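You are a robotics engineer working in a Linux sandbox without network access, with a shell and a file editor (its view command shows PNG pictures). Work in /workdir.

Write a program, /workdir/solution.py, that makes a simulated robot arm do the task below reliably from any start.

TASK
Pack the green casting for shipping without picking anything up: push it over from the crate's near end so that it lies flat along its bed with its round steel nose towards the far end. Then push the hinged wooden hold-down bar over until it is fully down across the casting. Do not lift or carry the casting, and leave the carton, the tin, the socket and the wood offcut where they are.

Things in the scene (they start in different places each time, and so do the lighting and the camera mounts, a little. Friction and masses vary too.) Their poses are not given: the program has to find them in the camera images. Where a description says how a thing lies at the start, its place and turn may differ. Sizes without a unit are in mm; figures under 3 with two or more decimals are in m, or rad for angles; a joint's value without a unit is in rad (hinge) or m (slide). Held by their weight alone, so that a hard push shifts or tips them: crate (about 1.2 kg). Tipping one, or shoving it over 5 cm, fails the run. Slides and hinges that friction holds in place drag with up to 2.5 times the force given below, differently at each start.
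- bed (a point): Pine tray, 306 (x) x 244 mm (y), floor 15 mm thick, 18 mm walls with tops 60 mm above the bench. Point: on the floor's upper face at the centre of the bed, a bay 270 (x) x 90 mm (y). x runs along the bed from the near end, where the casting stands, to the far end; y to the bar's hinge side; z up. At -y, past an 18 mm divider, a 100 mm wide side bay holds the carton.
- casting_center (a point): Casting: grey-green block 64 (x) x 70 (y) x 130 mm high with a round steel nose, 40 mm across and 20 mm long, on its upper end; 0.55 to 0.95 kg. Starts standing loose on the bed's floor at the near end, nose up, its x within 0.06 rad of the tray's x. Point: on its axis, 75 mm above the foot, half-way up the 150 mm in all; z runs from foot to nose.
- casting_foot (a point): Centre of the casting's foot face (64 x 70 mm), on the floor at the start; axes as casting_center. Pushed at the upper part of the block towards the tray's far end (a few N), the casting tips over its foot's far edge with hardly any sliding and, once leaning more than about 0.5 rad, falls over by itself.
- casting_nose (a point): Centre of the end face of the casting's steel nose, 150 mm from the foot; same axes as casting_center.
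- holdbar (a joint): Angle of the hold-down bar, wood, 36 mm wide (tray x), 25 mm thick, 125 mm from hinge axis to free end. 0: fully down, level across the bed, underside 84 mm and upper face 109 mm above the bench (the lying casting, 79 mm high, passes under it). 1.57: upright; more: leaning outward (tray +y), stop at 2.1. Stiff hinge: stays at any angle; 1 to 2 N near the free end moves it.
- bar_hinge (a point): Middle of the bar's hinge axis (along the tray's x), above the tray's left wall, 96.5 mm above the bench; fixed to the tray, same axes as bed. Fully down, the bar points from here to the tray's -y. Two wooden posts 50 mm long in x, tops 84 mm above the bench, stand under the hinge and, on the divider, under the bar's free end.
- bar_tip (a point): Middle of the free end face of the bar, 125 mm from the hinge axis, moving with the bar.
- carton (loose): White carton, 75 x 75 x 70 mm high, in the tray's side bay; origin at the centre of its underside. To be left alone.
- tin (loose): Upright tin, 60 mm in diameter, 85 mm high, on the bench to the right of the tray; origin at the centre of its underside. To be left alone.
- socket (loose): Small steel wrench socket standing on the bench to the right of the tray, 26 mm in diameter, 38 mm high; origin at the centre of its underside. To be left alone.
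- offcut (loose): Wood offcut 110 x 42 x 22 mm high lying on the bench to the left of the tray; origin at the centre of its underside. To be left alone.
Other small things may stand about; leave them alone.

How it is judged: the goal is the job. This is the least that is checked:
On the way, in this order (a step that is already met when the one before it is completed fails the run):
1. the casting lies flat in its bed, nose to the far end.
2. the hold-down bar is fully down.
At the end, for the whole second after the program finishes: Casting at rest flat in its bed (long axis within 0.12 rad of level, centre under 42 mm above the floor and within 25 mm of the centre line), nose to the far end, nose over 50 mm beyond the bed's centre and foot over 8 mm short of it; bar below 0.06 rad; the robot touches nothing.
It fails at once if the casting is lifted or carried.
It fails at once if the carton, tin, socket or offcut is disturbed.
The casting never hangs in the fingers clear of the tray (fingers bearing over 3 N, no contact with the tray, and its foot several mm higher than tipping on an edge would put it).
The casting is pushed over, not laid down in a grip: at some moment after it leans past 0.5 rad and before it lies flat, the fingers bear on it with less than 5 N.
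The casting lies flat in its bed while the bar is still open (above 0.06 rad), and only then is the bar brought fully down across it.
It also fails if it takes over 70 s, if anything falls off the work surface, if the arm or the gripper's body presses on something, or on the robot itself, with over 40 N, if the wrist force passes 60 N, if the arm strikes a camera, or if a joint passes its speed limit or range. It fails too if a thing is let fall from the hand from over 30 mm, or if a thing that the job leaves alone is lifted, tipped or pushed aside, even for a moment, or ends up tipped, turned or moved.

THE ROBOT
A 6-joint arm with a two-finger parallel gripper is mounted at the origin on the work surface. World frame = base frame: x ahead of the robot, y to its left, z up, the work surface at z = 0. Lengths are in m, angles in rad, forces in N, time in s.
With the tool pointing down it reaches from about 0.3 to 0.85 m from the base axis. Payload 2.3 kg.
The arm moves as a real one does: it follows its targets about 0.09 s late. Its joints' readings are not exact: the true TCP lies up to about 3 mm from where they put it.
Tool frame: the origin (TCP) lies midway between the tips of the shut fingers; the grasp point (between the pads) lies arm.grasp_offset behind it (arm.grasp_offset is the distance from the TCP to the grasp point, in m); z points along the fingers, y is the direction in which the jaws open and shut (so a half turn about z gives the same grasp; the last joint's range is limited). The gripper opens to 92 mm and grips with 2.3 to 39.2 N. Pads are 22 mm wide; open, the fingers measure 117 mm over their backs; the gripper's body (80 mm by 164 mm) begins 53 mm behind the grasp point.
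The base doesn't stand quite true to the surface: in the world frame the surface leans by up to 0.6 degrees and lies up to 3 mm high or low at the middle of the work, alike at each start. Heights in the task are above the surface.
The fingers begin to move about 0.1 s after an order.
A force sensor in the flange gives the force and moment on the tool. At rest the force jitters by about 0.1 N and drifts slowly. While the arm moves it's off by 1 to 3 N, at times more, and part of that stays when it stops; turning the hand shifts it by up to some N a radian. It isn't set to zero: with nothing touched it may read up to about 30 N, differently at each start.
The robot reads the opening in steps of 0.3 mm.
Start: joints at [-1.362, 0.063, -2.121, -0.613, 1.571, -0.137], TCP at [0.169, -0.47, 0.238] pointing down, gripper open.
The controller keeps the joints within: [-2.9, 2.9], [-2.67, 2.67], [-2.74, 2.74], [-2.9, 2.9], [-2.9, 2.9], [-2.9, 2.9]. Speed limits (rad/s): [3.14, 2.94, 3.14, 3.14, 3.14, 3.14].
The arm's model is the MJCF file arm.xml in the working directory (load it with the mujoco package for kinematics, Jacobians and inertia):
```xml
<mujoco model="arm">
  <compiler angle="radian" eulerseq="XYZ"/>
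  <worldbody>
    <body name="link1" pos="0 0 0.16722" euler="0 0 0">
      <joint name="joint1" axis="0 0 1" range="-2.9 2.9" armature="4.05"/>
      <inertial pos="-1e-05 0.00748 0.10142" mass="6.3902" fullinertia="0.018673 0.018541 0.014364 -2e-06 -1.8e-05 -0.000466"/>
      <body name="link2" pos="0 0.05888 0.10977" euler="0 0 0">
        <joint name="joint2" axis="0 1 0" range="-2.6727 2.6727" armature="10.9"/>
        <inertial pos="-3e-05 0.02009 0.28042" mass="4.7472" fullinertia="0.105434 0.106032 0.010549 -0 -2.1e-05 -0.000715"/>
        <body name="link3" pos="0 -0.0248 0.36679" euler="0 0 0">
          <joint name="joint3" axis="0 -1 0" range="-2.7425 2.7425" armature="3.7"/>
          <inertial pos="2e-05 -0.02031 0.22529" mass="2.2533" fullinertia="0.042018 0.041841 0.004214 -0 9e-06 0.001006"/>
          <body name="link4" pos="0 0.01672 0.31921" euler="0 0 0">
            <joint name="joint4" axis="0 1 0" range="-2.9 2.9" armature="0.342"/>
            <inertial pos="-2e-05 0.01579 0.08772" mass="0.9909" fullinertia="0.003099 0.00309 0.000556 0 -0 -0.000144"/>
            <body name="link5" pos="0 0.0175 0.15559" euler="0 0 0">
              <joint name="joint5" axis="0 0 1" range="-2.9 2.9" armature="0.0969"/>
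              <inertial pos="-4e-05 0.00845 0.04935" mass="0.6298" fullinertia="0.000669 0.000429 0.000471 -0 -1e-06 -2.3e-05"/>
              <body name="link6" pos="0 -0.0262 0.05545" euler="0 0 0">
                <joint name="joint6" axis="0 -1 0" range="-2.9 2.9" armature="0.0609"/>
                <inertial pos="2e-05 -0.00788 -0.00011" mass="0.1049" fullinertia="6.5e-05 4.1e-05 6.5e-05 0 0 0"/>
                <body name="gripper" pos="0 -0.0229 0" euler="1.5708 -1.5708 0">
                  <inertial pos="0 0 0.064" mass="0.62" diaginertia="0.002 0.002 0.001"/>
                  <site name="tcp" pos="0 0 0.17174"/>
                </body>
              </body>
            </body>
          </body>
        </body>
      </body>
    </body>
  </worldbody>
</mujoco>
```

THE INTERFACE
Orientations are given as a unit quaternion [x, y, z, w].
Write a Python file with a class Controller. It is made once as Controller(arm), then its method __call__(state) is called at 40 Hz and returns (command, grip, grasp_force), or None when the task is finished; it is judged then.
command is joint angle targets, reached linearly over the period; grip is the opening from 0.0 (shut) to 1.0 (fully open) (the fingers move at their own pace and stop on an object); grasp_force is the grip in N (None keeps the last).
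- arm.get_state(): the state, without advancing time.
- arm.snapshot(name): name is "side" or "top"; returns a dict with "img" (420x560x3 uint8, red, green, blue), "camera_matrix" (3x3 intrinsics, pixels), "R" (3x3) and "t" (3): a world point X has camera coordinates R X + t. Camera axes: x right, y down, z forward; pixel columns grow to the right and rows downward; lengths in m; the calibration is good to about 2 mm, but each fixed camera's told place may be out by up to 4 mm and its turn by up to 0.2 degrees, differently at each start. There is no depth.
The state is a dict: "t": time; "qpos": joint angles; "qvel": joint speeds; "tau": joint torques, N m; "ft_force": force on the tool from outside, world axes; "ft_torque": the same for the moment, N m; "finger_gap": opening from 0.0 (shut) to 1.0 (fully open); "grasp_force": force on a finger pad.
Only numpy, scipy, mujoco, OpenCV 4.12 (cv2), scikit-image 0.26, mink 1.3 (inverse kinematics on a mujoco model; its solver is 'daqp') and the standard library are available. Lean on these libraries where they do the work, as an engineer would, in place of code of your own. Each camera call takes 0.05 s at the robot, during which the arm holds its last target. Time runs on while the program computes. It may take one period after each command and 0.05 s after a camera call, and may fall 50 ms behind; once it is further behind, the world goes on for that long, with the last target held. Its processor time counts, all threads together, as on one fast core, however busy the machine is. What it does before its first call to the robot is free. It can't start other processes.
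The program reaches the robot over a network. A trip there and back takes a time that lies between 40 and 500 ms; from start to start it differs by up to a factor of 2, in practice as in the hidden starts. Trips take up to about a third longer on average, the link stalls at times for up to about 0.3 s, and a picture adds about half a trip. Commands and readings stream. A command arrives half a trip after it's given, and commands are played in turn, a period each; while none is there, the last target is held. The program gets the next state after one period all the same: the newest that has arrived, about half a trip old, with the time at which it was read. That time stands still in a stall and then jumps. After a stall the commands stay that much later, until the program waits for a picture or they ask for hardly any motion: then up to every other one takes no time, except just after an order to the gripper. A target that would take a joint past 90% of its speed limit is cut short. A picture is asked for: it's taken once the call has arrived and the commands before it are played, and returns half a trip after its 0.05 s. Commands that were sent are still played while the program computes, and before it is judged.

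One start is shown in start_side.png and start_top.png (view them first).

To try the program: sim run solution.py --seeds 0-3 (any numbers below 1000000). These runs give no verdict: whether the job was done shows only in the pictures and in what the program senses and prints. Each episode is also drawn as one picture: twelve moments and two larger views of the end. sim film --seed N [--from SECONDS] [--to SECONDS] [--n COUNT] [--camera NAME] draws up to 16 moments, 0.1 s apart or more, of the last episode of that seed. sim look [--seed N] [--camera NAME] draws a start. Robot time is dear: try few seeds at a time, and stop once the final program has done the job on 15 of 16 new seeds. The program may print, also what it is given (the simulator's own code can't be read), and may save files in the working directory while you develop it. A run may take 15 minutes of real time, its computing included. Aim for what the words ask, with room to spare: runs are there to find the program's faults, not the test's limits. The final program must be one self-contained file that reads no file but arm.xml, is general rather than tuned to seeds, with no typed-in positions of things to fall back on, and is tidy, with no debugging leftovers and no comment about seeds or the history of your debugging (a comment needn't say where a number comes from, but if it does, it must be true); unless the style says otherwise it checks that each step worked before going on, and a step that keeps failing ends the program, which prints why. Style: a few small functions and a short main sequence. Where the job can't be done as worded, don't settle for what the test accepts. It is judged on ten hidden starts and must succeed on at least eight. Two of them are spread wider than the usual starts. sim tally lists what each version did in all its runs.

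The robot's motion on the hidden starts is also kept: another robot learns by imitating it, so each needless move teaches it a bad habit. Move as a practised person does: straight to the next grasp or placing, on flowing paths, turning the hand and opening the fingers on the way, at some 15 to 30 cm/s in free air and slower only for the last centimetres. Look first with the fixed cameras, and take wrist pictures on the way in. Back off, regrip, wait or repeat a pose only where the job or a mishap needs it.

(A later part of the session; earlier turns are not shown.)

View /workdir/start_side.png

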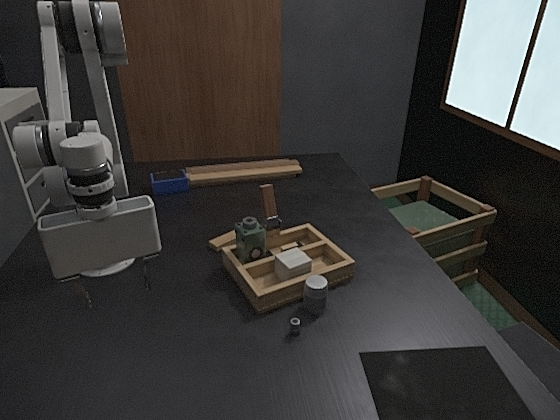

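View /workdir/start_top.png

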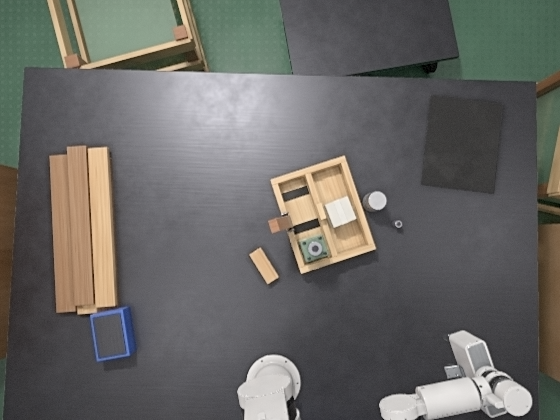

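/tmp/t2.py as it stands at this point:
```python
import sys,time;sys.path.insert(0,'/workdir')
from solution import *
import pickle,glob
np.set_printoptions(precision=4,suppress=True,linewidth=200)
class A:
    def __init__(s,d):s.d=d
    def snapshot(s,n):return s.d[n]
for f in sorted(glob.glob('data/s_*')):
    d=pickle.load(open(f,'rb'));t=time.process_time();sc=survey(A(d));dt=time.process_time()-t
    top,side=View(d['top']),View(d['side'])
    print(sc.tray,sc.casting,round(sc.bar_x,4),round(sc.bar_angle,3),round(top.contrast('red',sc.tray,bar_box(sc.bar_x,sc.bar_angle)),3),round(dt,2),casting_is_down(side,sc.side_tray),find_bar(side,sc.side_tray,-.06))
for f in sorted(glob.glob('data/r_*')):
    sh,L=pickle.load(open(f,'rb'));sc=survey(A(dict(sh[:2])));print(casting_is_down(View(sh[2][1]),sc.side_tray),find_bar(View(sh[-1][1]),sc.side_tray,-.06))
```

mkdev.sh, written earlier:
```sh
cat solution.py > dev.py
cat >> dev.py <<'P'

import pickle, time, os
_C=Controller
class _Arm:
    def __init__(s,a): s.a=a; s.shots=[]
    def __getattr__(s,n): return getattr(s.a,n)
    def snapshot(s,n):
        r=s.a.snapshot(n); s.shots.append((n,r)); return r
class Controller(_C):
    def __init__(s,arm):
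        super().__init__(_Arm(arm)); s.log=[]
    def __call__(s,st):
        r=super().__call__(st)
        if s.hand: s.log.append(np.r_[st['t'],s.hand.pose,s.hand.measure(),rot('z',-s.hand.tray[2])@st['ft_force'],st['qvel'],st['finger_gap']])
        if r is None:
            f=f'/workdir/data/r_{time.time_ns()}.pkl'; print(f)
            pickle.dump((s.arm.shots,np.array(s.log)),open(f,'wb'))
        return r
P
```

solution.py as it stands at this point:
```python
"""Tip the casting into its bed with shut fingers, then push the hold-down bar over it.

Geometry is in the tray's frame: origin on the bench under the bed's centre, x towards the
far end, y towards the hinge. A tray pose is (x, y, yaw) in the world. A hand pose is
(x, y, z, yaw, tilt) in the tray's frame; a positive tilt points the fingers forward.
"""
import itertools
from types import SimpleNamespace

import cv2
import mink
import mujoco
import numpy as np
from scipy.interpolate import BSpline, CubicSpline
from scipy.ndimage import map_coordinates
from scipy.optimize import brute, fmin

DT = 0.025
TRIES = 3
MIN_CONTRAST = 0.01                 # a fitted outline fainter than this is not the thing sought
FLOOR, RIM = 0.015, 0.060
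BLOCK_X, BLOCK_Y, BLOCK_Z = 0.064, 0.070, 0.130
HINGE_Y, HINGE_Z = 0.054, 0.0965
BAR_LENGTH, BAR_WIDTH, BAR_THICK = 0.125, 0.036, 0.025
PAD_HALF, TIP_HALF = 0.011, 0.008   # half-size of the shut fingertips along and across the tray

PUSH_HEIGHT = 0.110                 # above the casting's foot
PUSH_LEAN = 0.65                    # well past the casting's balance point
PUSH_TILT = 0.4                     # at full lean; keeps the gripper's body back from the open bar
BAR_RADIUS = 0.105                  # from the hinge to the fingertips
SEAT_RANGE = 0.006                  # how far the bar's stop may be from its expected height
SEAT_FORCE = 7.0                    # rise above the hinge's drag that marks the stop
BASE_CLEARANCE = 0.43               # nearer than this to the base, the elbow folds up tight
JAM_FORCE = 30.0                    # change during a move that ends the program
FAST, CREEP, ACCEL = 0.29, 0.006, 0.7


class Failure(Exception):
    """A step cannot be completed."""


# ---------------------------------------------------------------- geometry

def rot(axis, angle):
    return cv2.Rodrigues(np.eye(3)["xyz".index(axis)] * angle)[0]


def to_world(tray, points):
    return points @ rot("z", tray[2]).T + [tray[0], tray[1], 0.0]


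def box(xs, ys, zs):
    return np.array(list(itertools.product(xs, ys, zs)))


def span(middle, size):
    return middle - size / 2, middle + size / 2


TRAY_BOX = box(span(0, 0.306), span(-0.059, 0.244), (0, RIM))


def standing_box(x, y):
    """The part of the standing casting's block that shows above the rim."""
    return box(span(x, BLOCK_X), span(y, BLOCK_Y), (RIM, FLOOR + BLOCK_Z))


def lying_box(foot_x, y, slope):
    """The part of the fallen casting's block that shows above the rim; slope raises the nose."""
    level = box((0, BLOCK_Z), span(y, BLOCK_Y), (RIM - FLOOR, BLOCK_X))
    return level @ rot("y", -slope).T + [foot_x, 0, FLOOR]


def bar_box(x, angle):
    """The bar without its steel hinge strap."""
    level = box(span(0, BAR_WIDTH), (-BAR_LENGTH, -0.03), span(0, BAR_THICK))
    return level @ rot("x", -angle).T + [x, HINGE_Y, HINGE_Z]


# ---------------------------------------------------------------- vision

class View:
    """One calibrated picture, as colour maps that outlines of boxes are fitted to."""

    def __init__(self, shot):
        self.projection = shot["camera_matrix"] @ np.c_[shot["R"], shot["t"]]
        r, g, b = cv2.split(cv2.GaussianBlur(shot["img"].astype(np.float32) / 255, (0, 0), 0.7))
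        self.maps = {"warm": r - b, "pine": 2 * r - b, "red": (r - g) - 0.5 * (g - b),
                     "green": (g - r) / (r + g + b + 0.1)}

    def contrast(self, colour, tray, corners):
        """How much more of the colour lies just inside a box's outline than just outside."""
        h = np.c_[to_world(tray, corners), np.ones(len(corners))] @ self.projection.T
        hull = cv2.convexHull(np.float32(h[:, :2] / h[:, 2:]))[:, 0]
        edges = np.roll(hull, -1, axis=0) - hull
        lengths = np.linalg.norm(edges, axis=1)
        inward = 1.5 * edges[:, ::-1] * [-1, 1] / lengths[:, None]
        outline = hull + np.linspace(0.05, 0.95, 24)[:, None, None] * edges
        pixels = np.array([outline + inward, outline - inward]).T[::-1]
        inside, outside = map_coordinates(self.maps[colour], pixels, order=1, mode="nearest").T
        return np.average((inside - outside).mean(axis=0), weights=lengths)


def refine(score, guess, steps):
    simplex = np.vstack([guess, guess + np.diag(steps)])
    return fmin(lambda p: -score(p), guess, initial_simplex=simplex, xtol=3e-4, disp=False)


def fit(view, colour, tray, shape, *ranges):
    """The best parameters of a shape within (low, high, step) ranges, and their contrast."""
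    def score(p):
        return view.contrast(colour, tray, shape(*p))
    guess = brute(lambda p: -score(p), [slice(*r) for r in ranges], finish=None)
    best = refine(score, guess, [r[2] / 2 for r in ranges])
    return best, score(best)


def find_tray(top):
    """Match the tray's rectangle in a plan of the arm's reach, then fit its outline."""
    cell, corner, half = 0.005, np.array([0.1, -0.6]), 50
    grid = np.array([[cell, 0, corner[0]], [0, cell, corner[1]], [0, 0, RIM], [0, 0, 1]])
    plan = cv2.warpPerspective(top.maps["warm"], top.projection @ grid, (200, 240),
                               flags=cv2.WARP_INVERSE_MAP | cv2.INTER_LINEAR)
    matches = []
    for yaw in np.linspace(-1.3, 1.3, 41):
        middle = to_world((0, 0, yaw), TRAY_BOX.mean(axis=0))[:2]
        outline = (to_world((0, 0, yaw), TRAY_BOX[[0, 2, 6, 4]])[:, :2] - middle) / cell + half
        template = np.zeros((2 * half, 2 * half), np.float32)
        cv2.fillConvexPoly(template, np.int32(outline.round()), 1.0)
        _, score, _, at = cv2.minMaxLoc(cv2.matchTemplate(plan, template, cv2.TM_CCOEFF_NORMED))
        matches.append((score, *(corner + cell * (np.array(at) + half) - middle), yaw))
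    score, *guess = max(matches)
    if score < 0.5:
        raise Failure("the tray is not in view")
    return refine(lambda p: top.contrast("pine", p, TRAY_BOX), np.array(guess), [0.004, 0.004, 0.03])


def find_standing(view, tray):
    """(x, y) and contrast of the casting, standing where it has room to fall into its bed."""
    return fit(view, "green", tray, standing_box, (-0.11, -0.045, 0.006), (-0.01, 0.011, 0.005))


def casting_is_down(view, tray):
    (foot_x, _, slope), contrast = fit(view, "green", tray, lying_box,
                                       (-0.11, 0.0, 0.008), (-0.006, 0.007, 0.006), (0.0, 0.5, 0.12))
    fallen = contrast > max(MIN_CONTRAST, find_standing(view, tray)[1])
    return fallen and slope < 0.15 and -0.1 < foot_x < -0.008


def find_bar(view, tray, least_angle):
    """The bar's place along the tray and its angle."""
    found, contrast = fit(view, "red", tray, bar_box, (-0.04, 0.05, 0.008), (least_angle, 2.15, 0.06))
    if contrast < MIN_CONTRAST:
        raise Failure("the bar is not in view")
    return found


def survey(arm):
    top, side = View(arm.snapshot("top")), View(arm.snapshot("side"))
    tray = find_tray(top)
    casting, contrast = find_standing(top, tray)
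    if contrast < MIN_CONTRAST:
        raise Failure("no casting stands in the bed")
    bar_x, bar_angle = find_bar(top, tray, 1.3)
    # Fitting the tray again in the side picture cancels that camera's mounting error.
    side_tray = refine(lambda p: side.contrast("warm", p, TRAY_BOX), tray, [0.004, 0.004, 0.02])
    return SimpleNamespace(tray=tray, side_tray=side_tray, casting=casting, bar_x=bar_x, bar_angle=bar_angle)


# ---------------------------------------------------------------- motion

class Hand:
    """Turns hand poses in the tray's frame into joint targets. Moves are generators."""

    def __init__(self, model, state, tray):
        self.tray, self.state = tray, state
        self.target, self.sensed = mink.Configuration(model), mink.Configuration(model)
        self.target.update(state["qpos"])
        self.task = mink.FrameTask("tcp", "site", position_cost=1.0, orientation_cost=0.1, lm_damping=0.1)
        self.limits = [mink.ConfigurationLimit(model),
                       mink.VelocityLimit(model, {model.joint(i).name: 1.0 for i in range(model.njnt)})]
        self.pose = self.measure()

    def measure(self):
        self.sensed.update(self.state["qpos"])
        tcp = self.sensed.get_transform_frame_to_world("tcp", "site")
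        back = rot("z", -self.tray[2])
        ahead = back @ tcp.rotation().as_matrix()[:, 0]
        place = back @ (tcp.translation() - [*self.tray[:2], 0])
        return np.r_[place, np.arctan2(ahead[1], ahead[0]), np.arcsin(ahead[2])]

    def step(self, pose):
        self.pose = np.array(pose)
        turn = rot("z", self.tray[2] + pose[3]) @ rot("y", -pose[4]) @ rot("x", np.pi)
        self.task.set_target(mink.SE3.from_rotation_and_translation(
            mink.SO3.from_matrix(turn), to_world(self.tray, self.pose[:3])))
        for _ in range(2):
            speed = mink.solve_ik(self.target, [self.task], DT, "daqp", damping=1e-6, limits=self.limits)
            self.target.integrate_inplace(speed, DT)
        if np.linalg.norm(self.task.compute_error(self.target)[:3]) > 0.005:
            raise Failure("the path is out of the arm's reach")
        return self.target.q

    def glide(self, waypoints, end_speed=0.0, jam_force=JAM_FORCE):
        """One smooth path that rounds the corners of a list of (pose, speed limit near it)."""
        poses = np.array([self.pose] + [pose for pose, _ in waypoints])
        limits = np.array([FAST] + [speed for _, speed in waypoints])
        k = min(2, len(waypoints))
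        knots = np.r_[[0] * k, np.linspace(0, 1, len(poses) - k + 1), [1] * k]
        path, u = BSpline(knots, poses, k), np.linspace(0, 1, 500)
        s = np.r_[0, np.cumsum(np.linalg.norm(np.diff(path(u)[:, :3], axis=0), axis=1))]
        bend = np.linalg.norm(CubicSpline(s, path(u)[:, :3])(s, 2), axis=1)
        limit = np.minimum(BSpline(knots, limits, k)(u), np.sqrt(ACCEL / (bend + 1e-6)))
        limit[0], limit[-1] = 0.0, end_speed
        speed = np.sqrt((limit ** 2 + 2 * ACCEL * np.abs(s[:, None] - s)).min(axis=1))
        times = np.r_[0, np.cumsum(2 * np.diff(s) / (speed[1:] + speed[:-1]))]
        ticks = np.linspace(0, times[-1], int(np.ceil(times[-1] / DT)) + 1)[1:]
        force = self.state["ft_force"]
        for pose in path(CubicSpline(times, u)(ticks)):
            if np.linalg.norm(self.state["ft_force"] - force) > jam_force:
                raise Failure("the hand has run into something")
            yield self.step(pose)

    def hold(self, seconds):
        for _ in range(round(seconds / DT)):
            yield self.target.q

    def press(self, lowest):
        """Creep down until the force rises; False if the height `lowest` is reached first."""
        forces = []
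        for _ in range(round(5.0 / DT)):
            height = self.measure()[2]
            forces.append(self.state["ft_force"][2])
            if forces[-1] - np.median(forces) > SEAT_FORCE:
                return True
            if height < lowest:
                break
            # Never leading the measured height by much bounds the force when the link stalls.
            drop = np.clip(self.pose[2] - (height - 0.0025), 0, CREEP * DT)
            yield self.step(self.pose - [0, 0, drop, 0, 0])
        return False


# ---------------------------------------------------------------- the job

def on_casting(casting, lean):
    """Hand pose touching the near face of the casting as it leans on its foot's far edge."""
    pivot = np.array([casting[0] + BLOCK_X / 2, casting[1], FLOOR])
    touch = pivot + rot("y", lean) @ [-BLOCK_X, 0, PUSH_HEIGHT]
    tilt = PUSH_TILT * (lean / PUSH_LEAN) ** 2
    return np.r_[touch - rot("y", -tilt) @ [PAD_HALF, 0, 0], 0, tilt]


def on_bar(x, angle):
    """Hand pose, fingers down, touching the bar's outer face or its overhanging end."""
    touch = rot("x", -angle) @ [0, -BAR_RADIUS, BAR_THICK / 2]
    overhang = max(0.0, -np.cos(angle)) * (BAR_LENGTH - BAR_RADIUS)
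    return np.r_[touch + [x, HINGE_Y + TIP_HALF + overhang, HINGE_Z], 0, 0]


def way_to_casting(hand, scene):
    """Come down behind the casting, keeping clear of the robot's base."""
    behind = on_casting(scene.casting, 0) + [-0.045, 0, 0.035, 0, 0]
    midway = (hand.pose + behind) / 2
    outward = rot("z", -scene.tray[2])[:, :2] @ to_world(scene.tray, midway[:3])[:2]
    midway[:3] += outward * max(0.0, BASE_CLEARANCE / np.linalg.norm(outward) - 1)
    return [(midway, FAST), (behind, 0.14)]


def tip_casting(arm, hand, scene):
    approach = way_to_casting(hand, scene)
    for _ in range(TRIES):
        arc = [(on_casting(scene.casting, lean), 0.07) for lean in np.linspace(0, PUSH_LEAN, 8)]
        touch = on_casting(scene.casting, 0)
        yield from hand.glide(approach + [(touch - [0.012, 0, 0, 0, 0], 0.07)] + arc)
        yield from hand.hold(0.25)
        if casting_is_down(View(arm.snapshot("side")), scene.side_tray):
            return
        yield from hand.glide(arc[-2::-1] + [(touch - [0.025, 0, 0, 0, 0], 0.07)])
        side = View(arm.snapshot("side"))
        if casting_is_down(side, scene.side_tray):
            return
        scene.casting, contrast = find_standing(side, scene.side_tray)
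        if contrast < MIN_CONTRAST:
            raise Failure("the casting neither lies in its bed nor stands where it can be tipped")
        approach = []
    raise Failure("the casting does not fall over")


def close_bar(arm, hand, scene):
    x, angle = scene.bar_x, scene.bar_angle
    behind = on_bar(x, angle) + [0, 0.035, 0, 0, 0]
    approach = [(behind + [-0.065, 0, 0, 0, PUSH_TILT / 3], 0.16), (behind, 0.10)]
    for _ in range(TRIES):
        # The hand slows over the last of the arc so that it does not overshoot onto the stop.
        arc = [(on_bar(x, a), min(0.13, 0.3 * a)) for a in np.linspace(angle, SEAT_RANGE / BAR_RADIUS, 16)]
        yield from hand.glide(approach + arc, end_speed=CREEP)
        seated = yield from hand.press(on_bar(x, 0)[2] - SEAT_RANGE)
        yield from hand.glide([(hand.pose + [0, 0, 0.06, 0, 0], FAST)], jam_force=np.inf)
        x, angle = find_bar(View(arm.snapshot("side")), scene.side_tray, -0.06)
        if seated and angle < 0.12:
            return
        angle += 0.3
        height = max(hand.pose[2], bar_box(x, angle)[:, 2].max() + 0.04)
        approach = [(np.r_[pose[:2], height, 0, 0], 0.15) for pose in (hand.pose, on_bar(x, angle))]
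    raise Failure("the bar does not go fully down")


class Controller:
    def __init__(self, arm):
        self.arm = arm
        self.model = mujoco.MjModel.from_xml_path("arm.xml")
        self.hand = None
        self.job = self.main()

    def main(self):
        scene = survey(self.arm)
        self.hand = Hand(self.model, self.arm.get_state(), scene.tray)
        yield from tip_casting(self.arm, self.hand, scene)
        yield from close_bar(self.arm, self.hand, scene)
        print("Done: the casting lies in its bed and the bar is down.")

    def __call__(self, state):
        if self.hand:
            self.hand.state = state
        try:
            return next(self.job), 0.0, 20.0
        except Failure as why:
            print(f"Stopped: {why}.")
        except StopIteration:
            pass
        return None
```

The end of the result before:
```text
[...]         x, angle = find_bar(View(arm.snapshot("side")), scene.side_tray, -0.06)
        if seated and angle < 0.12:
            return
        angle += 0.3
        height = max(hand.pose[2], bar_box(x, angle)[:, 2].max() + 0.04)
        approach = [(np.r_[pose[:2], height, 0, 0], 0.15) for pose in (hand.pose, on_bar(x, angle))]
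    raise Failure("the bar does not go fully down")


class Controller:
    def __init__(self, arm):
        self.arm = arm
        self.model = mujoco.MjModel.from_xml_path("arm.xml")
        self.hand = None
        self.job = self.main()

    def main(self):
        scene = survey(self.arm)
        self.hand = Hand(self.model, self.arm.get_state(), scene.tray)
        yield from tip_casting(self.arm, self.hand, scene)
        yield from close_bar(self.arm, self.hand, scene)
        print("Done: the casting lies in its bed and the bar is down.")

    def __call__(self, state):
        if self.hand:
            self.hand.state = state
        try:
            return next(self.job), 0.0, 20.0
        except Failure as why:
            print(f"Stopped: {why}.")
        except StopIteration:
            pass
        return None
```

```bash
cd /workdir; cat > /tmp/aug.py <<'E'
import sys;sys.path.insert(0,'/workdir')
from solution import *
import pickle,glob
np.set_printoptions(precision=4,suppress=True,linewidth=200)
rng=np.random.default_rng(0)
class A:
    def __init__(s,d):s.d=d
    def snapshot(s,n):return s.d[n]
def aug(s,g): return dict(s,img=np.clip(s['img']*g+rng.normal(0,3,s['img'].shape),0,255).astype('uint8'))
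G=lambda:rng.uniform(.55,1.2)*rng.uniform(.88,1.12,3)
vec=lambda s:np.r_[s.tray,s.casting,s.bar_x,s.bar_angle]
E=[]
for f in sorted(glob.glob('data/s_*')):
    d=pickle.load(open(f,'rb'));v=vec(survey(A(d)))
    for k in range(8):
        g=G()
        try:E.append(vec(survey(A({n:aug(s,g) for n,s in d.items()})))-v)
        except Failure as e:print(e,g)
E=np.array(E);print(len(E),E.min(0),E.max(0))
bad=0;B=[]
for f in sorted(glob.glob('data/r_*'))[2:6]:
    sh,L=pickle.load(open(f,'rb'))
    for k in range(12):
        g=G();sc=survey(A({n:aug(s,g) for n,s in sh[:2]}));bad+=not casting_is_down(View(aug(sh[2][1],g)),sc.side_tray);B.append(find_bar(View(aug(sh[3][1],g)),sc.side_tray,-.06)[1])
print(bad,min(B),max(B))
E
python /tmp/aug.py
```

```text
96 [-0.0002 -0.0003 -0.0023 -0.0021 -0.0007 -0.06   -0.9211] [0.0003 0.0002 0.0014 0.004  0.0009 0.0093 0.0713]
0 -0.15664173603057854 0.26557429701089863
```

```bash
cd /workdir; sed -i 's/E=np.array(E);print(len(E),E.min(0),E.max(0))/E=np.array(E);print(len(E),E.min(0),E.max(0),(abs(E[:,-1])>.1).sum())/' /tmp/aug.py; python /tmp/aug.py; cp solution.py /tmp/v3.py; python - <<'E'
s=open('solution.py').read()
s=s.replace('''        r, g, b = cv2.split(cv2.GaussianBlur(shot["img"].astype(np.float32) / 255, (0, 0), 0.7))
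''','''        # The grey bench fills most of the picture, so its median sets white balance and exposure.
        grey = np.median(shot["img"][::4, ::4], axis=(0, 1))
        r, g, b = cv2.split(cv2.GaussianBlur(np.float32(shot["img"] * 0.4 / grey), (0, 0), 0.7))
''')
open('solution.py','w').write(s)
import pickle,glob,numpy as np
for f in sorted(glob.glob('data/s_*')):
    d=pickle.load(open(f,'rb'));print([np.median(d[n]['img'],axis=(0,1)) for n in d])
E
python /tmp/aug.py; python /tmp/t2.py
```

```text
96 [-0.0002 -0.0003 -0.0023 -0.0021 -0.0007 -0.06   -0.9211] [0.0003 0.0002 0.0014 0.004  0.0009 0.0093 0.0713] 7
0 -0.15664173603057854 0.26557429701089863
[array([95., 99., 98.]), array([87., 88., 84.])]
[array([91., 97., 94.]), array([112., 106., 102.])]
[array([86., 92., 90.]), array([93., 92., 90.])]
[array([83., 87., 86.]), array([95., 90., 85.])]
[array([ 98., 104.,  99.]), array([96., 99., 96.])]
[array([91., 96., 93.]), array([102.,  95.,  91.])]
[array([105., 107., 102.]), array([ 96.,  98., 100.])]
[array([90., 95., 97.]), array([108., 109., 103.])]
[array([88., 93., 85.]), array([102., 101.,  88.])]
[array([91., 96., 94.]), array([107.,  98.,  93.])]
[array([84., 89., 85.]), array([98., 94., 85.])]
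[array([96., 97., 96.]), array([101., 101.,  96.])]
96 [-0.0002 -0.0004 -0.0023 -0.0016 -0.0007 -0.0031 -0.3205] [0.0003 0.0002 0.0017 0.0041 0.001  0.038  0.0264] 2
0 -0.13062717698514464 0.4202645587921142
[0.5406 0.0128 0.4048] [-0.0908 -0.0005] 0.0105 1.959 0.052 0.25 False [0.0001 1.7091]
[ 0.6493 -0.0729 -0.4374] [-0.0836  0.0019] 0.0105 1.855 0.065 0.29 False [0.0085 1.5664]
[ 0.6264 -0.1344 -0.3687] [-0.0863  0.0033] 0.0109 1.739 0.057 0.27 False [0.0115 1.5007]
[ 0.6316 -0.1689  0.0747] [-0.0951  0.0016] 0.0123 1.971 0.042 0.26 False [0.0042 1.6119]
[ 0.6296  0.0364 -0.3796] [-0.0876 -0.0014] 0.011 1.791 0.072 0.18 False [0.0067 2.2555]
[ 0.666  -0.0582 -0.1956] [-0.096  -0.0006] 0.0103 1.864 0.044 0.19 False [0.0046 2.0649]
[ 0.6866 -0.1184 -0.1102] [-0.0763  0.0021] 0.0099 1.903 0.036 0.18 False [0.0052 1.5937]
[ 0.602   0.0164 -0.2451] [-0.0928  0.0034] 0.0115 1.624 0.039 0.18 False [0.0045 1.5796]
[0.5563 0.1226 0.257 ] [-0.0829 -0.0019] 0.0105 1.603 0.073 0.18 False [0.003  1.5184]
[0.6373 0.0617 0.2481] [-0.0823  0.0021] 0.0106 1.953 0.054 0.19 False [-0.0099  1.5075]
[ 0.6487 -0.096  -0.3135] [-0.0899 -0.0016] 0.011 1.804 0.064 0.2 False [0.0159 1.7009]
[ 0.6365  0.0885 -0.4249] [-0.0936  0.0004] 0.0109 1.73 0.04 0.18 False [0.0093 1.6931]
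True [ 0.0079 -0.0047]
False [ 0.0079 -0.0131]
True [ 0.0123 -0.0376]
True [0.0042 0.1038]
True [ 0.0104 -0.0103]
True [0.0103 0.0193]
False [ 0.012  -0.0189]
```

```bash
cd /workdir; cat > /tmp/mg.py <<'E'
import sys;sys.path.insert(0,'/workdir')
from solution import *
import pickle,glob
np.set_printoptions(precision=2,suppress=True,linewidth=200)
rng=np.random.default_rng(0)
class A:
    def __init__(s,d):s.d=d
    def snapshot(s,n):return s.d[n]
F={'k0':lambda r,g,b:r-g,'k.25':lambda r,g,b:r-g-.25*(g-b),'k.5':lambda r,g,b:r-g-.5*(g-b),'k.25n':lambda r,g,b:(r-g-.25*(g-b))/(r+g+b+1),'k.25pos':lambda r,g,b:np.maximum(0,r-g-.25*(g-b)),'k.4pos':lambda r,g,b:np.maximum(0,r-g-.4*(g-b))}
XS=np.arange(-.04,.05,.008);AS=np.arange(1.3,2.15,.06);R={}
for f in sorted(glob.glob('data/s_*')):
    d=pickle.load(open(f,'rb'));sc=survey(A(d))
    Bs=[bar_box(x,a) for x in XS for a in AS if abs(x-sc.bar_x)>.014 or abs(a-sc.bar_angle)>.17];B0=bar_box(sc.bar_x,sc.bar_angle)
    for k in range(6):
        gn=rng.uniform(.55,1.2)*rng.uniform(.88,1.12,3) if k else 1
        V={}
        for n in d:
            v=View(d[n]);im=np.clip(d[n]['img']*gn,0,255);im=np.float32(im*.4/np.median(im,axis=(0,1)));c=cv2.split(cv2.GaussianBlur(im,(0,0),.7));v.maps={a:h(*c) for a,h in F.items()};V[n]=v
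        for a in F:
            t=np.array([V['top'].contrast(a,sc.tray,B) for B in [B0]+Bs]);s=np.array([V['side'].contrast(a,sc.side_tray,B) for B in [B0]+Bs])
            R.setdefault(a,[]).append([t[1:].max()/t[0],(t+s)[1:].max()/(t+s)[0],(t+.4*s)[1:].max()/(t+.4*s)[0]])
for a in F:
    r=np.array(R[a]);print(a,'natural',r[::6].max(0),'aug',r.max(0),np.percentile(r,90,axis=0))
E
python /tmp/mg.py
```

```text
k0 natural [0.93 0.86 0.82] aug [0.93 0.89 0.82] [0.73 0.86 0.73]
k.25 natural [0.87 0.84 0.79] aug [0.87 0.87 0.79] [0.66 0.83 0.67]
k.5 natural [0.79 0.81 0.74] aug [0.79 0.84 0.74] [0.61 0.78 0.66]
k.25n natural [1.23 1.07 1.15] aug [1.24 1.08 1.16] [0.89 1.03 0.9 ]
k.25pos natural [0.87 0.84 0.79] aug [0.87 0.86 0.79] [0.66 0.82 0.67]
k.4pos natural [0.83 0.83 0.76] aug [0.83 0.84 0.77] [0.62 0.79 0.66]
```

```bash
cd /workdir; sed -i 's/(-0.04, 0.05, 0.008), (least_angle, 2.15, 0.06)/(-0.03, 0.05, 0.004), (least_angle, 2.15, 0.035)/' solution.py; python /tmp/aug.py; python /tmp/t2.py | cut -c1-90
```

```text
96 [-0.0002 -0.0004 -0.0023 -0.0016 -0.0007 -0.0031 -0.0998] [0.0003 0.0002 0.0017 0.0041 0.001  0.0042 0.0267] 0
0 -0.13062110718339692 0.363371422290802
[0.5406 0.0128 0.4048] [-0.0908 -0.0005] 0.0105 1.96 0.052 0.53 False [0.0001 1.7088]
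[ 0.6493 -0.0729 -0.4374] [-0.0836  0.0019] 0.0105 1.855 0.065 0.34 False [0.0085 1.5664]
[ 0.6264 -0.1344 -0.3687] [-0.0863  0.0033] 0.011 1.739 0.057 0.38 False [0.0115 1.5006]
[ 0.6316 -0.1689  0.0747] [-0.0951  0.0016] 0.0124 1.971 0.042 0.26 False [0.0042 1.612 ]
[ 0.6296  0.0364 -0.3796] [-0.0876 -0.0014] 0.011 1.791 0.072 0.29 False [0.011  1.6403]
[ 0.666  -0.0582 -0.1956] [-0.096  -0.0006] 0.0103 1.863 0.044 0.3 False [0.0046 2.0647]
[ 0.6866 -0.1184 -0.1102] [-0.0763  0.0021] 0.0098 1.903 0.036 0.31 False [0.0052 1.594 ]
[ 0.602   0.0164 -0.2451] [-0.0928  0.0034] 0.0114 1.624 0.039 0.27 False [0.0045 1.5794]
[0.5563 0.1226 0.257 ] [-0.0829 -0.0019] 0.0105 1.603 0.073 0.29 False [0.003  1.5185]
[0.6373 0.0617 0.2481] [-0.0823  0.0021] 0.0106 1.953 0.054 0.27 False [-0.0062  0.0774]
[ 0.6487 -0.096  -0.3135] [-0.0899 -0.0016] 0.011 1.804 0.064 0.29 False [0.0159 1.701 ]
[ 0.6365  0.0885 -0.4249] [-0.0936  0.0004] 0.0109 1.73 0.04 0.27 False [0.0093 1.69  ]
True [ 0.0079 -0.0049]
False [ 0.0079 -0.013 ]
True [ 0.0123 -0.0377]
True [0.0041 0.1038]
True [ 0.0104 -0.0103]
True [0.0103 0.0193]
False [ 0.012  -0.0191]
```

```bash
cd /workdir; cat > /tmp/sd.py <<'E'
import sys;sys.path.insert(0,'/workdir')
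from solution import *
import pickle,glob
np.set_printoptions(precision=2,suppress=True,linewidth=200)
rng=np.random.default_rng(0)
class A:
    def __init__(s,d):s.d=d
    def snapshot(s,n):return s.d[n]
F={'k0':lambda r,g,b:r-g,'k.25':lambda r,g,b:r-g-.25*(g-b),'k.5':lambda r,g,b:r-g-.5*(g-b),'k1':lambda r,g,b:r-g-(g-b),'k.5pos':lambda r,g,b:np.maximum(0,r-g-.5*(g-b)),'k.5n':lambda r,g,b:(r-g-.5*(g-b))/(r+g+b+.1)}
R={}
def go(s,sc,tag,gn=1):
    v=View(s);im=np.clip(s['img']*gn,0,255);im=np.float32(im*.4/np.median(im,axis=(0,1)));c=cv2.split(cv2.GaussianBlur(im,(0,0),.7));v.maps={a:h(*c) for a,h in F.items()}
    for a in F:R.setdefault((a,tag),[]).append(fit(v,a,sc.side_tray,lambda t:bar_box(sc.bar_x,t),(-.06,2.15,.035))[0][0])
for f in sorted(glob.glob('data/r_*')):
    sh,L=pickle.load(open(f,'rb'));sc=survey(A(dict(sh[:2])));go(sh[-1][1],sc,'closed')
    for k in range(5):go(sh[-1][1],sc,'aug',rng.uniform(.55,1.2)*rng.uniform(.88,1.12,3))
    go(sh[2][1],sc,'open')
go(sh[-2][1],sc,'half')
for k,r in R.items():print(k,np.array(r) if k[1]!='aug' else np.array([min(r),max(r)]))
E
python /tmp/sd.py
```

```text
('k0', 'closed') [-0.04 -0.01 -0.05  0.08 -0.    0.01  0.01]
('k.25', 'closed') [-0.03 -0.01 -0.04  0.05  0.01  0.02  0.01]
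('k.5', 'closed') [-0.02  0.   -0.04  0.03  0.01  0.02  0.01]
('k1', 'closed') [-0.02  0.04 -0.02 -0.01  0.17  0.03  0.01]
('k.5pos', 'closed') [-0.01 -0.01 -0.05  0.1   0.01  0.02  0.  ]
('k.5n', 'closed') [-0.04 -0.01 -0.06 -0.01 -0.04 -0.04 -0.02]
('k0', 'aug') [-0.05  0.08]
('k.25', 'aug') [-0.05  0.05]
('k.5', 'aug') [-0.04  0.44]
('k1', 'aug') [-0.05  0.44]
('k.5pos', 'aug') [-0.05  0.44]
('k.5n', 'aug') [-0.06  0.01]
('k0', 'open') [1.62 1.56 1.95 2.27 1.52 1.65 1.78]
('k.25', 'open') [1.61 1.55 1.95 0.45 1.51 1.65 1.73]
('k.5', 'open') [1.6  1.55 1.95 0.45 1.51 1.66 1.65]
('k1', 'open') [0.45 1.52 0.45 0.45 1.48 1.75 1.54]
('k.5pos', 'open') [1.6  1.59 1.95 2.33 1.51 1.66 1.65]
('k.5n', 'open') [1.58 1.49 1.98 2.31 1.5  1.47 1.59]
('k0', 'half') [0.66]
('k.25', 'half') [0.66]
('k.5', 'half') [0.66]
('k1', 'half') [0.43]
('k.5pos', 'half') [0.66]
('k.5n', 'half') [0.72]
```

```bash
cd /workdir; python - <<'E'
s=open('solution.py').read()
s=s.replace('''        self.maps = {"warm": r - b, "pine": 2 * r - b, "red": (r - g) - 0.5 * (g - b),
                     "green": (g - r) / (r + g + b + 0.1)}''','''        red, brightness = (r - g) - 0.5 * (g - b), r + g + b + 0.1
        self.maps = {"warm": r - b, "pine": 2 * r - b, "red": red,
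                     "red share": red / brightness, "green share": (g - r) / brightness}''')
s=s.replace('fit(view, "green",','fit(view, "green share",')
s=s.replace('def find_bar(view, tray, least_angle)','def find_bar(view, colour, tray, least_angle)').replace('fit(view, "red", tray, bar_box','fit(view, colour, tray, bar_box')
s=s.replace('find_bar(top, tray, 1.3)','find_bar(top, "red", tray, 1.3)').replace('find_bar(View(arm.snapshot("side")), scene','find_bar(View(arm.snapshot("side")), "red share", scene')
open('solution.py','w').write(s)
E
sed -i 's/find_bar(View(aug(sh\[3\]\[1\],g)),/find_bar(View(aug(sh[3][1],g)),"red share",/' /tmp/aug.py; python /tmp/aug.py && sim run solution.py --seeds 100-107
```

```text
96 [-0.0002 -0.0004 -0.0023 -0.0016 -0.0007 -0.0031 -0.0998] [0.0003 0.0002 0.0017 0.0041 0.001  0.0042 0.0267] 0
0 -0.13254745483398445 0.13258647508919238
seed 100: ran (13.65 s, 0.47 s of it while the program computed)
  peaks (forces smoothed over 0.04 s; joint_speed as a share of its limit): {'wrist_N': 26.17, 'joint_speed': 0.44}
  printed:
    Done: the casting lies in its bed and the bar is down.
seed 101: ran (13.37 s, 0.42 s of it while the program computed)
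  peaks (forces smoothed over 0.04 s; joint_speed as a share of its limit): {'wrist_N': 22.93, 'joint_speed': 0.42}
  printed:
    Done: the casting lies in its bed and the bar is down.
seed 102: ran (13.22 s, 0.43 s of it while the program computed)
  peaks (forces smoothed over 0.04 s; joint_speed as a share of its limit): {'wrist_N': 19.13, 'joint_speed': 0.46}
  printed:
    Done: the casting lies in its bed and the bar is down.
seed 103: ran (11.82 s, 0.51 s of it while the program computed)
  peaks (forces smoothed over 0.04 s; joint_speed as a share of its limit): {'wrist_N': 25.87, 'joint_speed': 0.37}
  printed:
    Done: the casting lies in its bed and the bar is down.
seed 104: ran (13.44 s, 0.21 s of it while the program computed)
  peaks (forces smoothed over 0.04 s; joint_speed as a share of its limit): {'wrist_N': 19.51, 'joint_speed': 0.43}
  printed:
    Done: the casting lies in its bed and the bar is down.
seed 105: ran (12.67 s, 0.17 s of it while the program computed)
  peaks (forces smoothed over 0.04 s; joint_speed as a share of its limit): {'wrist_N': 21.04, 'joint_speed': 0.5}
  printed:
    Done: the casting lies in its bed and the bar is down.
seed 106: ran (13.11 s, 0.44 s of it while the program computed)
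  peaks (forces smoothed over 0.04 s; joint_speed as a share of its limit): {'wrist_N': 23.83, 'joint_speed': 0.46}
  printed:
    Done: the casting lies in its bed and the bar is down.
seed 107: ran (12.06 s, 0.32 s of it while the program computed)
  peaks (forces smoothed over 0.04 s; joint_speed as a share of its limit): {'wrist_N': 22.52, 'joint_speed': 0.43}
  printed:
    Done: the casting lies in its bed and the bar is down.
seed 100 drawn, picture: /workdir/pics/film_27_100.png
seed 101 drawn, picture: /workdir/pics/film_27_101.png
seed 102 drawn, picture: /workdir/pics/film_27_102.png
seed 103 drawn, picture: /workdir/pics/film_27_103.png
seed 104 drawn, picture: /workdir/pics/film_27_104.png
seed 105 drawn, picture: /workdir/pics/film_27_105.png
seed 106 drawn, picture: /workdir/pics/film_27_106.png
seed 107 drawn, picture: /workdir/pics/film_27_107.png
8 run
```

```bash
cd /workdir; cat > /tmp/e.py <<'E'
import sys,glob,cv2,numpy as np
T=[]
for s in range(int(sys.argv[1]),int(sys.argv[1])+8):
    im=cv2.imread(glob.glob(f'pics/film_*_{s}.png')[-1])
    a=cv2.resize(im[80:195,90:230],(420,345),interpolation=cv2.INTER_CUBIC)
    b=cv2.resize(im[675+160:675+390,780:1060],(420,345),interpolation=cv2.INTER_CUBIC)
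    cv2.putText(a,str(s),(5,20),0,.7,(0,255,255),2);T+=[a,b]
cv2.imwrite('/tmp/e.png',np.vstack([np.hstack(T[i:i+4]) for i in range(0,16,4)]))
E
python /tmp/e.py 100
```

View /tmp/e.png

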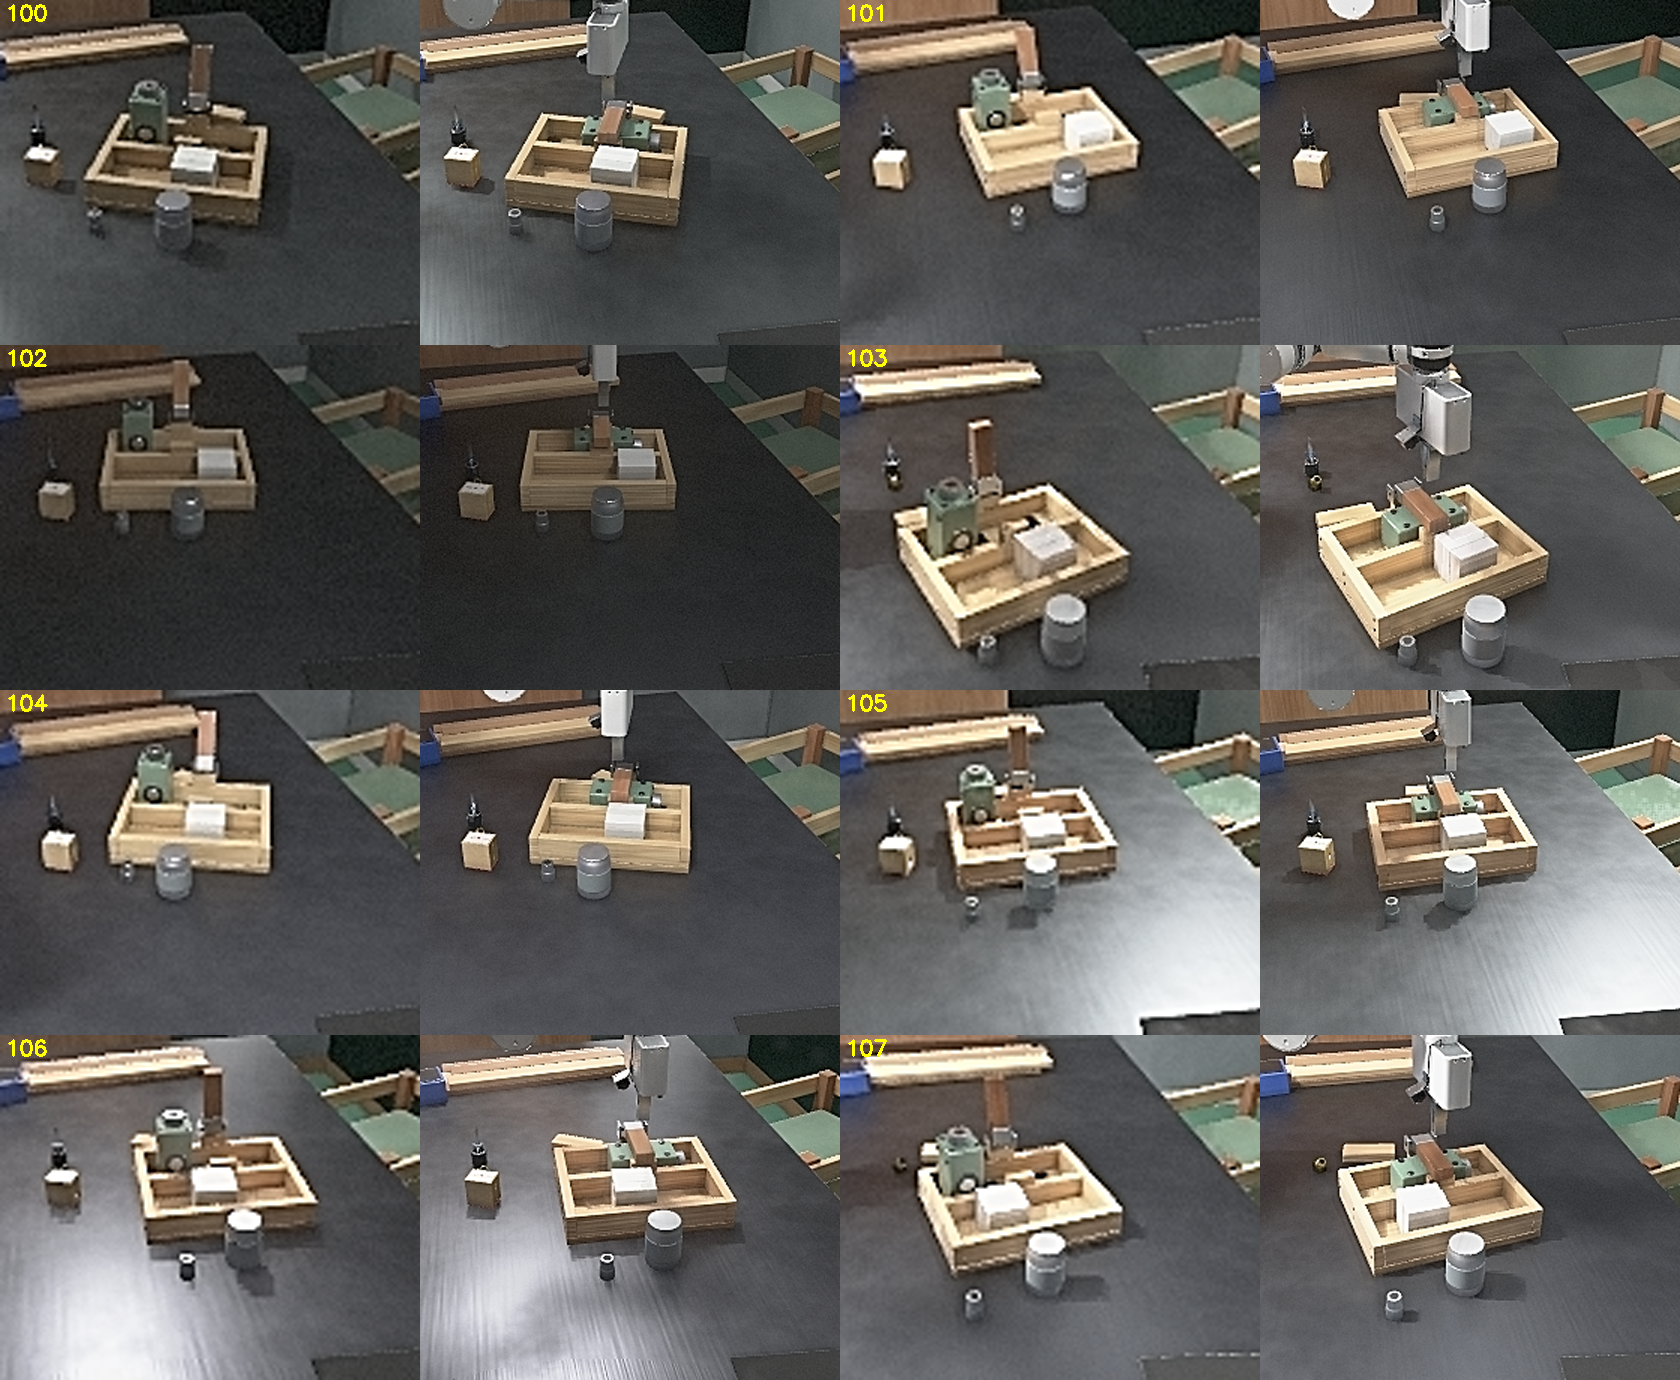

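```bash
cd /workdir; sim run solution.py --seeds 108-115 | grep -v drawn; python /tmp/e.py 108; sim film --seed 103 --from 2.6 --to 9 --n 16 --camera side
```

View /tmp/e.png

```text
seed 108: ran (13.45 s, 0.37 s of it while the program computed)
  peaks (forces smoothed over 0.04 s; joint_speed as a share of its limit): {'wrist_N': 22.93, 'joint_speed': 0.42}
  printed:
    Done: the casting lies in its bed and the bar is down.
seed 109: ran (12.67 s, 0.35 s of it while the program computed)
  peaks (forces smoothed over 0.04 s; joint_speed as a share of its limit): {'wrist_N': 21.57, 'joint_speed': 0.48}
  printed:
    Done: the casting lies in its bed and the bar is down.
seed 110: ran (13.47 s, 0.36 s of it while the program computed)
  peaks (forces smoothed over 0.04 s; joint_speed as a share of its limit): {'wrist_N': 24.09, 'joint_speed': 0.43}
  printed:
    Done: the casting lies in its bed and the bar is down.
seed 111: ran (12.32 s, 0.38 s of it while the program computed)
  peaks (forces smoothed over 0.04 s; joint_speed as a share of its limit): {'wrist_N': 30.73, 'joint_speed': 0.42}
  printed:
    Done: the casting lies in its bed and the bar is down.
seed 112: ran (12.85 s, 0.36 s of it while the program computed)
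  peaks (forces smoothed over 0.04 s; joint_speed as a share of its limit): {'wrist_N': 23.87, 'joint_speed': 0.52}
  printed:
    Done: the casting lies in its bed and the bar is down.
seed 113: ran (12.41 s, 0.58 s of it while the program computed)
  peaks (forces smoothed over 0.04 s; joint_speed as a share of its limit): {'wrist_N': 20.01, 'joint_speed': 0.44}
  printed:
    Done: the casting lies in its bed and the bar is down.
seed 114: ran (11.73 s, 0.47 s of it while the program computed)
  peaks (forces smoothed over 0.04 s; joint_speed as a share of its limit): {'wrist_N': 24.18, 'joint_speed': 0.42}
  printed:
    Done: the casting lies in its bed and the bar is down.
seed 115: ran (12.38 s, 0.43 s of it while the program computed)
  peaks (forces smoothed over 0.04 s; joint_speed as a share of its limit): {'wrist_N': 16.19, 'joint_speed': 0.31}
  printed:
    Done: the casting lies in its bed and the bar is down.
8 run
picture: /workdir/pics/part_0_103.png
```

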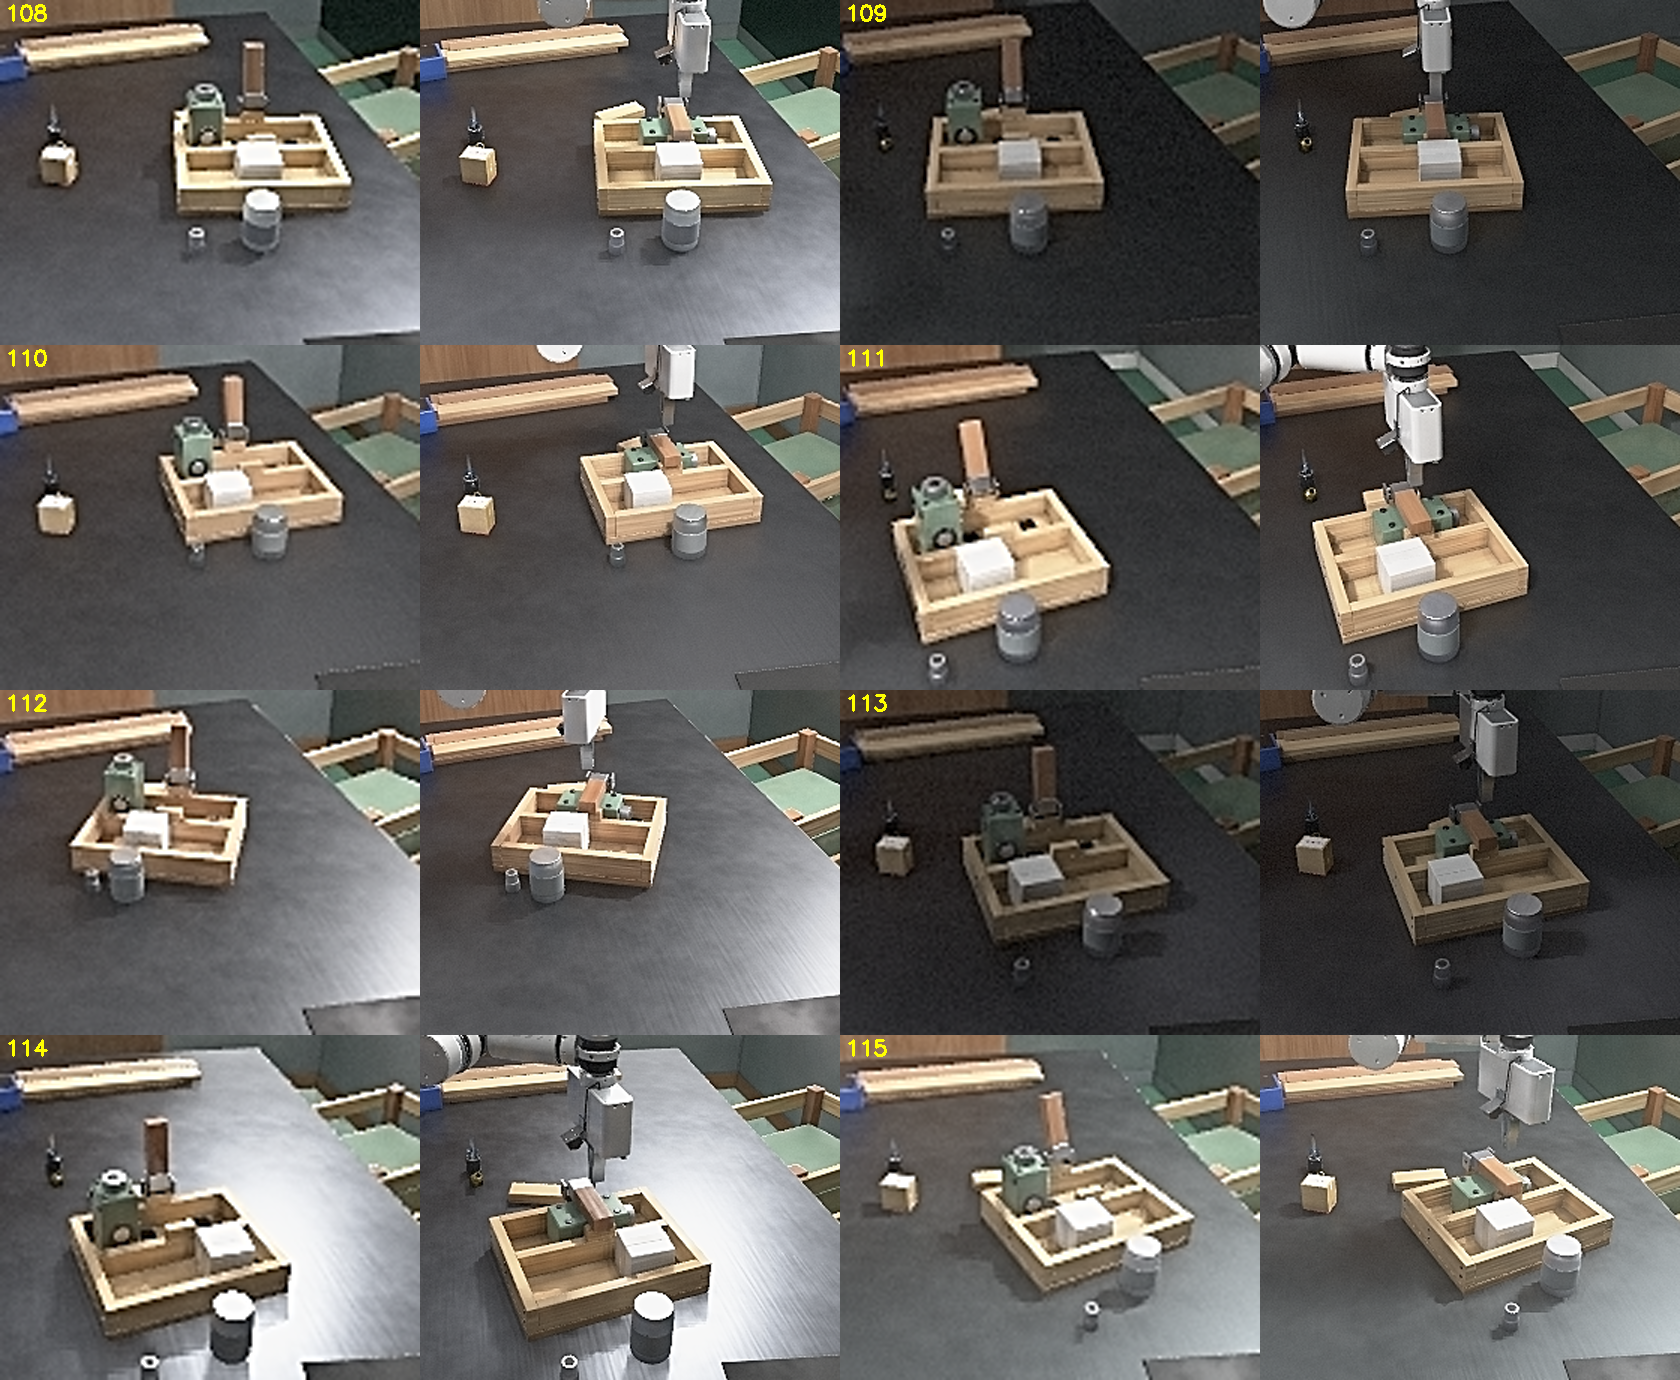

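View /workdir/pics/part_0_103.png

```bash
cd /workdir; rm -rf dev.py fault.py snap.py vis.py mkdev.sh data __pycache__; sim tally; ls
```

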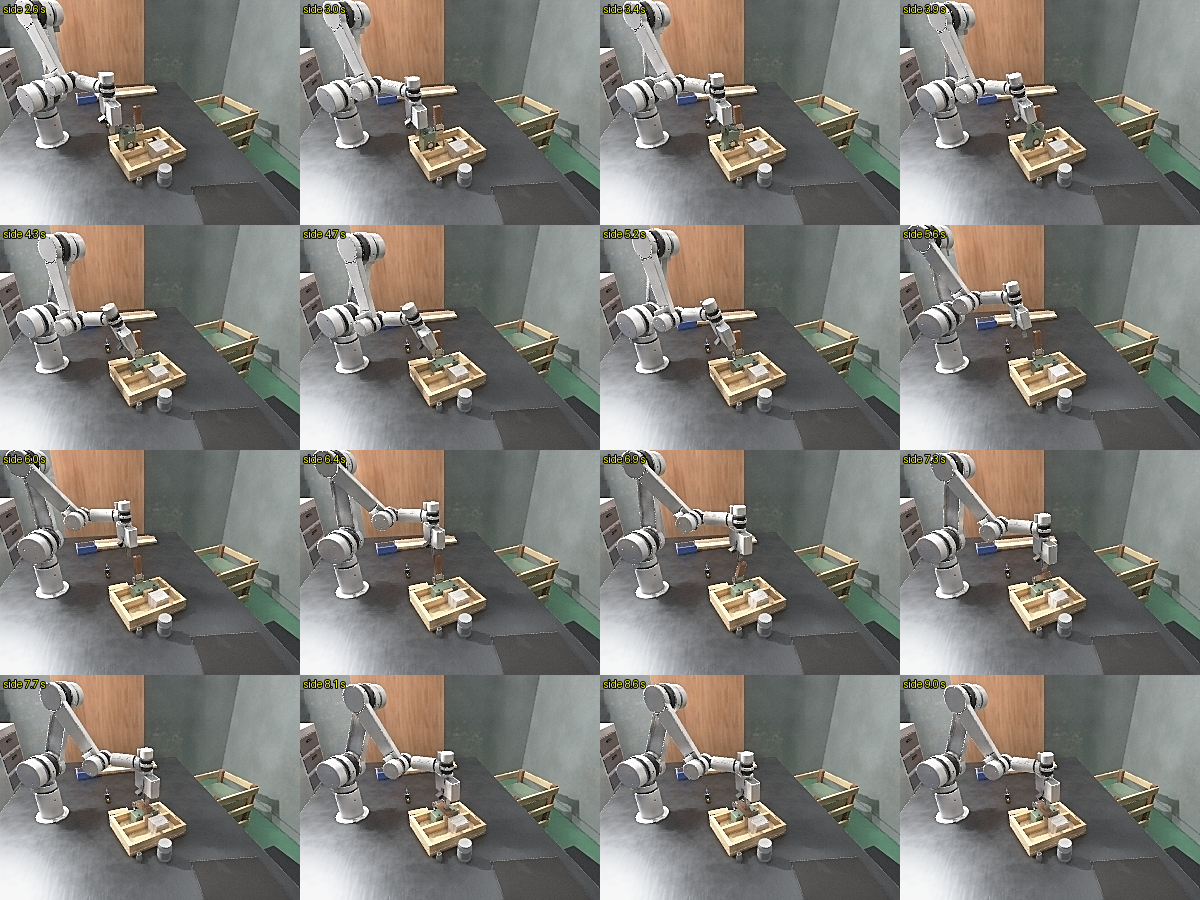

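```text
version 1, snap.py: 12 runs, on seeds 0-11; peak wrist force 0 N, highest fall 0 mm, largest shift of a thing to be left alone 0 mm
version 2, dev.py: 2 runs, on seeds 0-1; peak wrist force 34 N, highest fall 3 mm, largest shift of a thing to be left alone 0 mm
version 3, dev.py: 4 runs, on seeds 2-5; peak wrist force 22 N, highest fall 2 mm, largest shift of a thing to be left alone 0 mm
version 4, fault.py: 1 runs, on seeds 6; peak wrist force 18 N, highest fall 2 mm, largest shift of a thing to be left alone 0 mm
version 5, solution.py as it stands: 16 runs, on seeds 100-115; peak wrist force 31 N, highest fall 3 mm, largest shift of a thing to be left alone 0 mm
arm.xml
pics
solution.py
start_side.png
start_top.png
```

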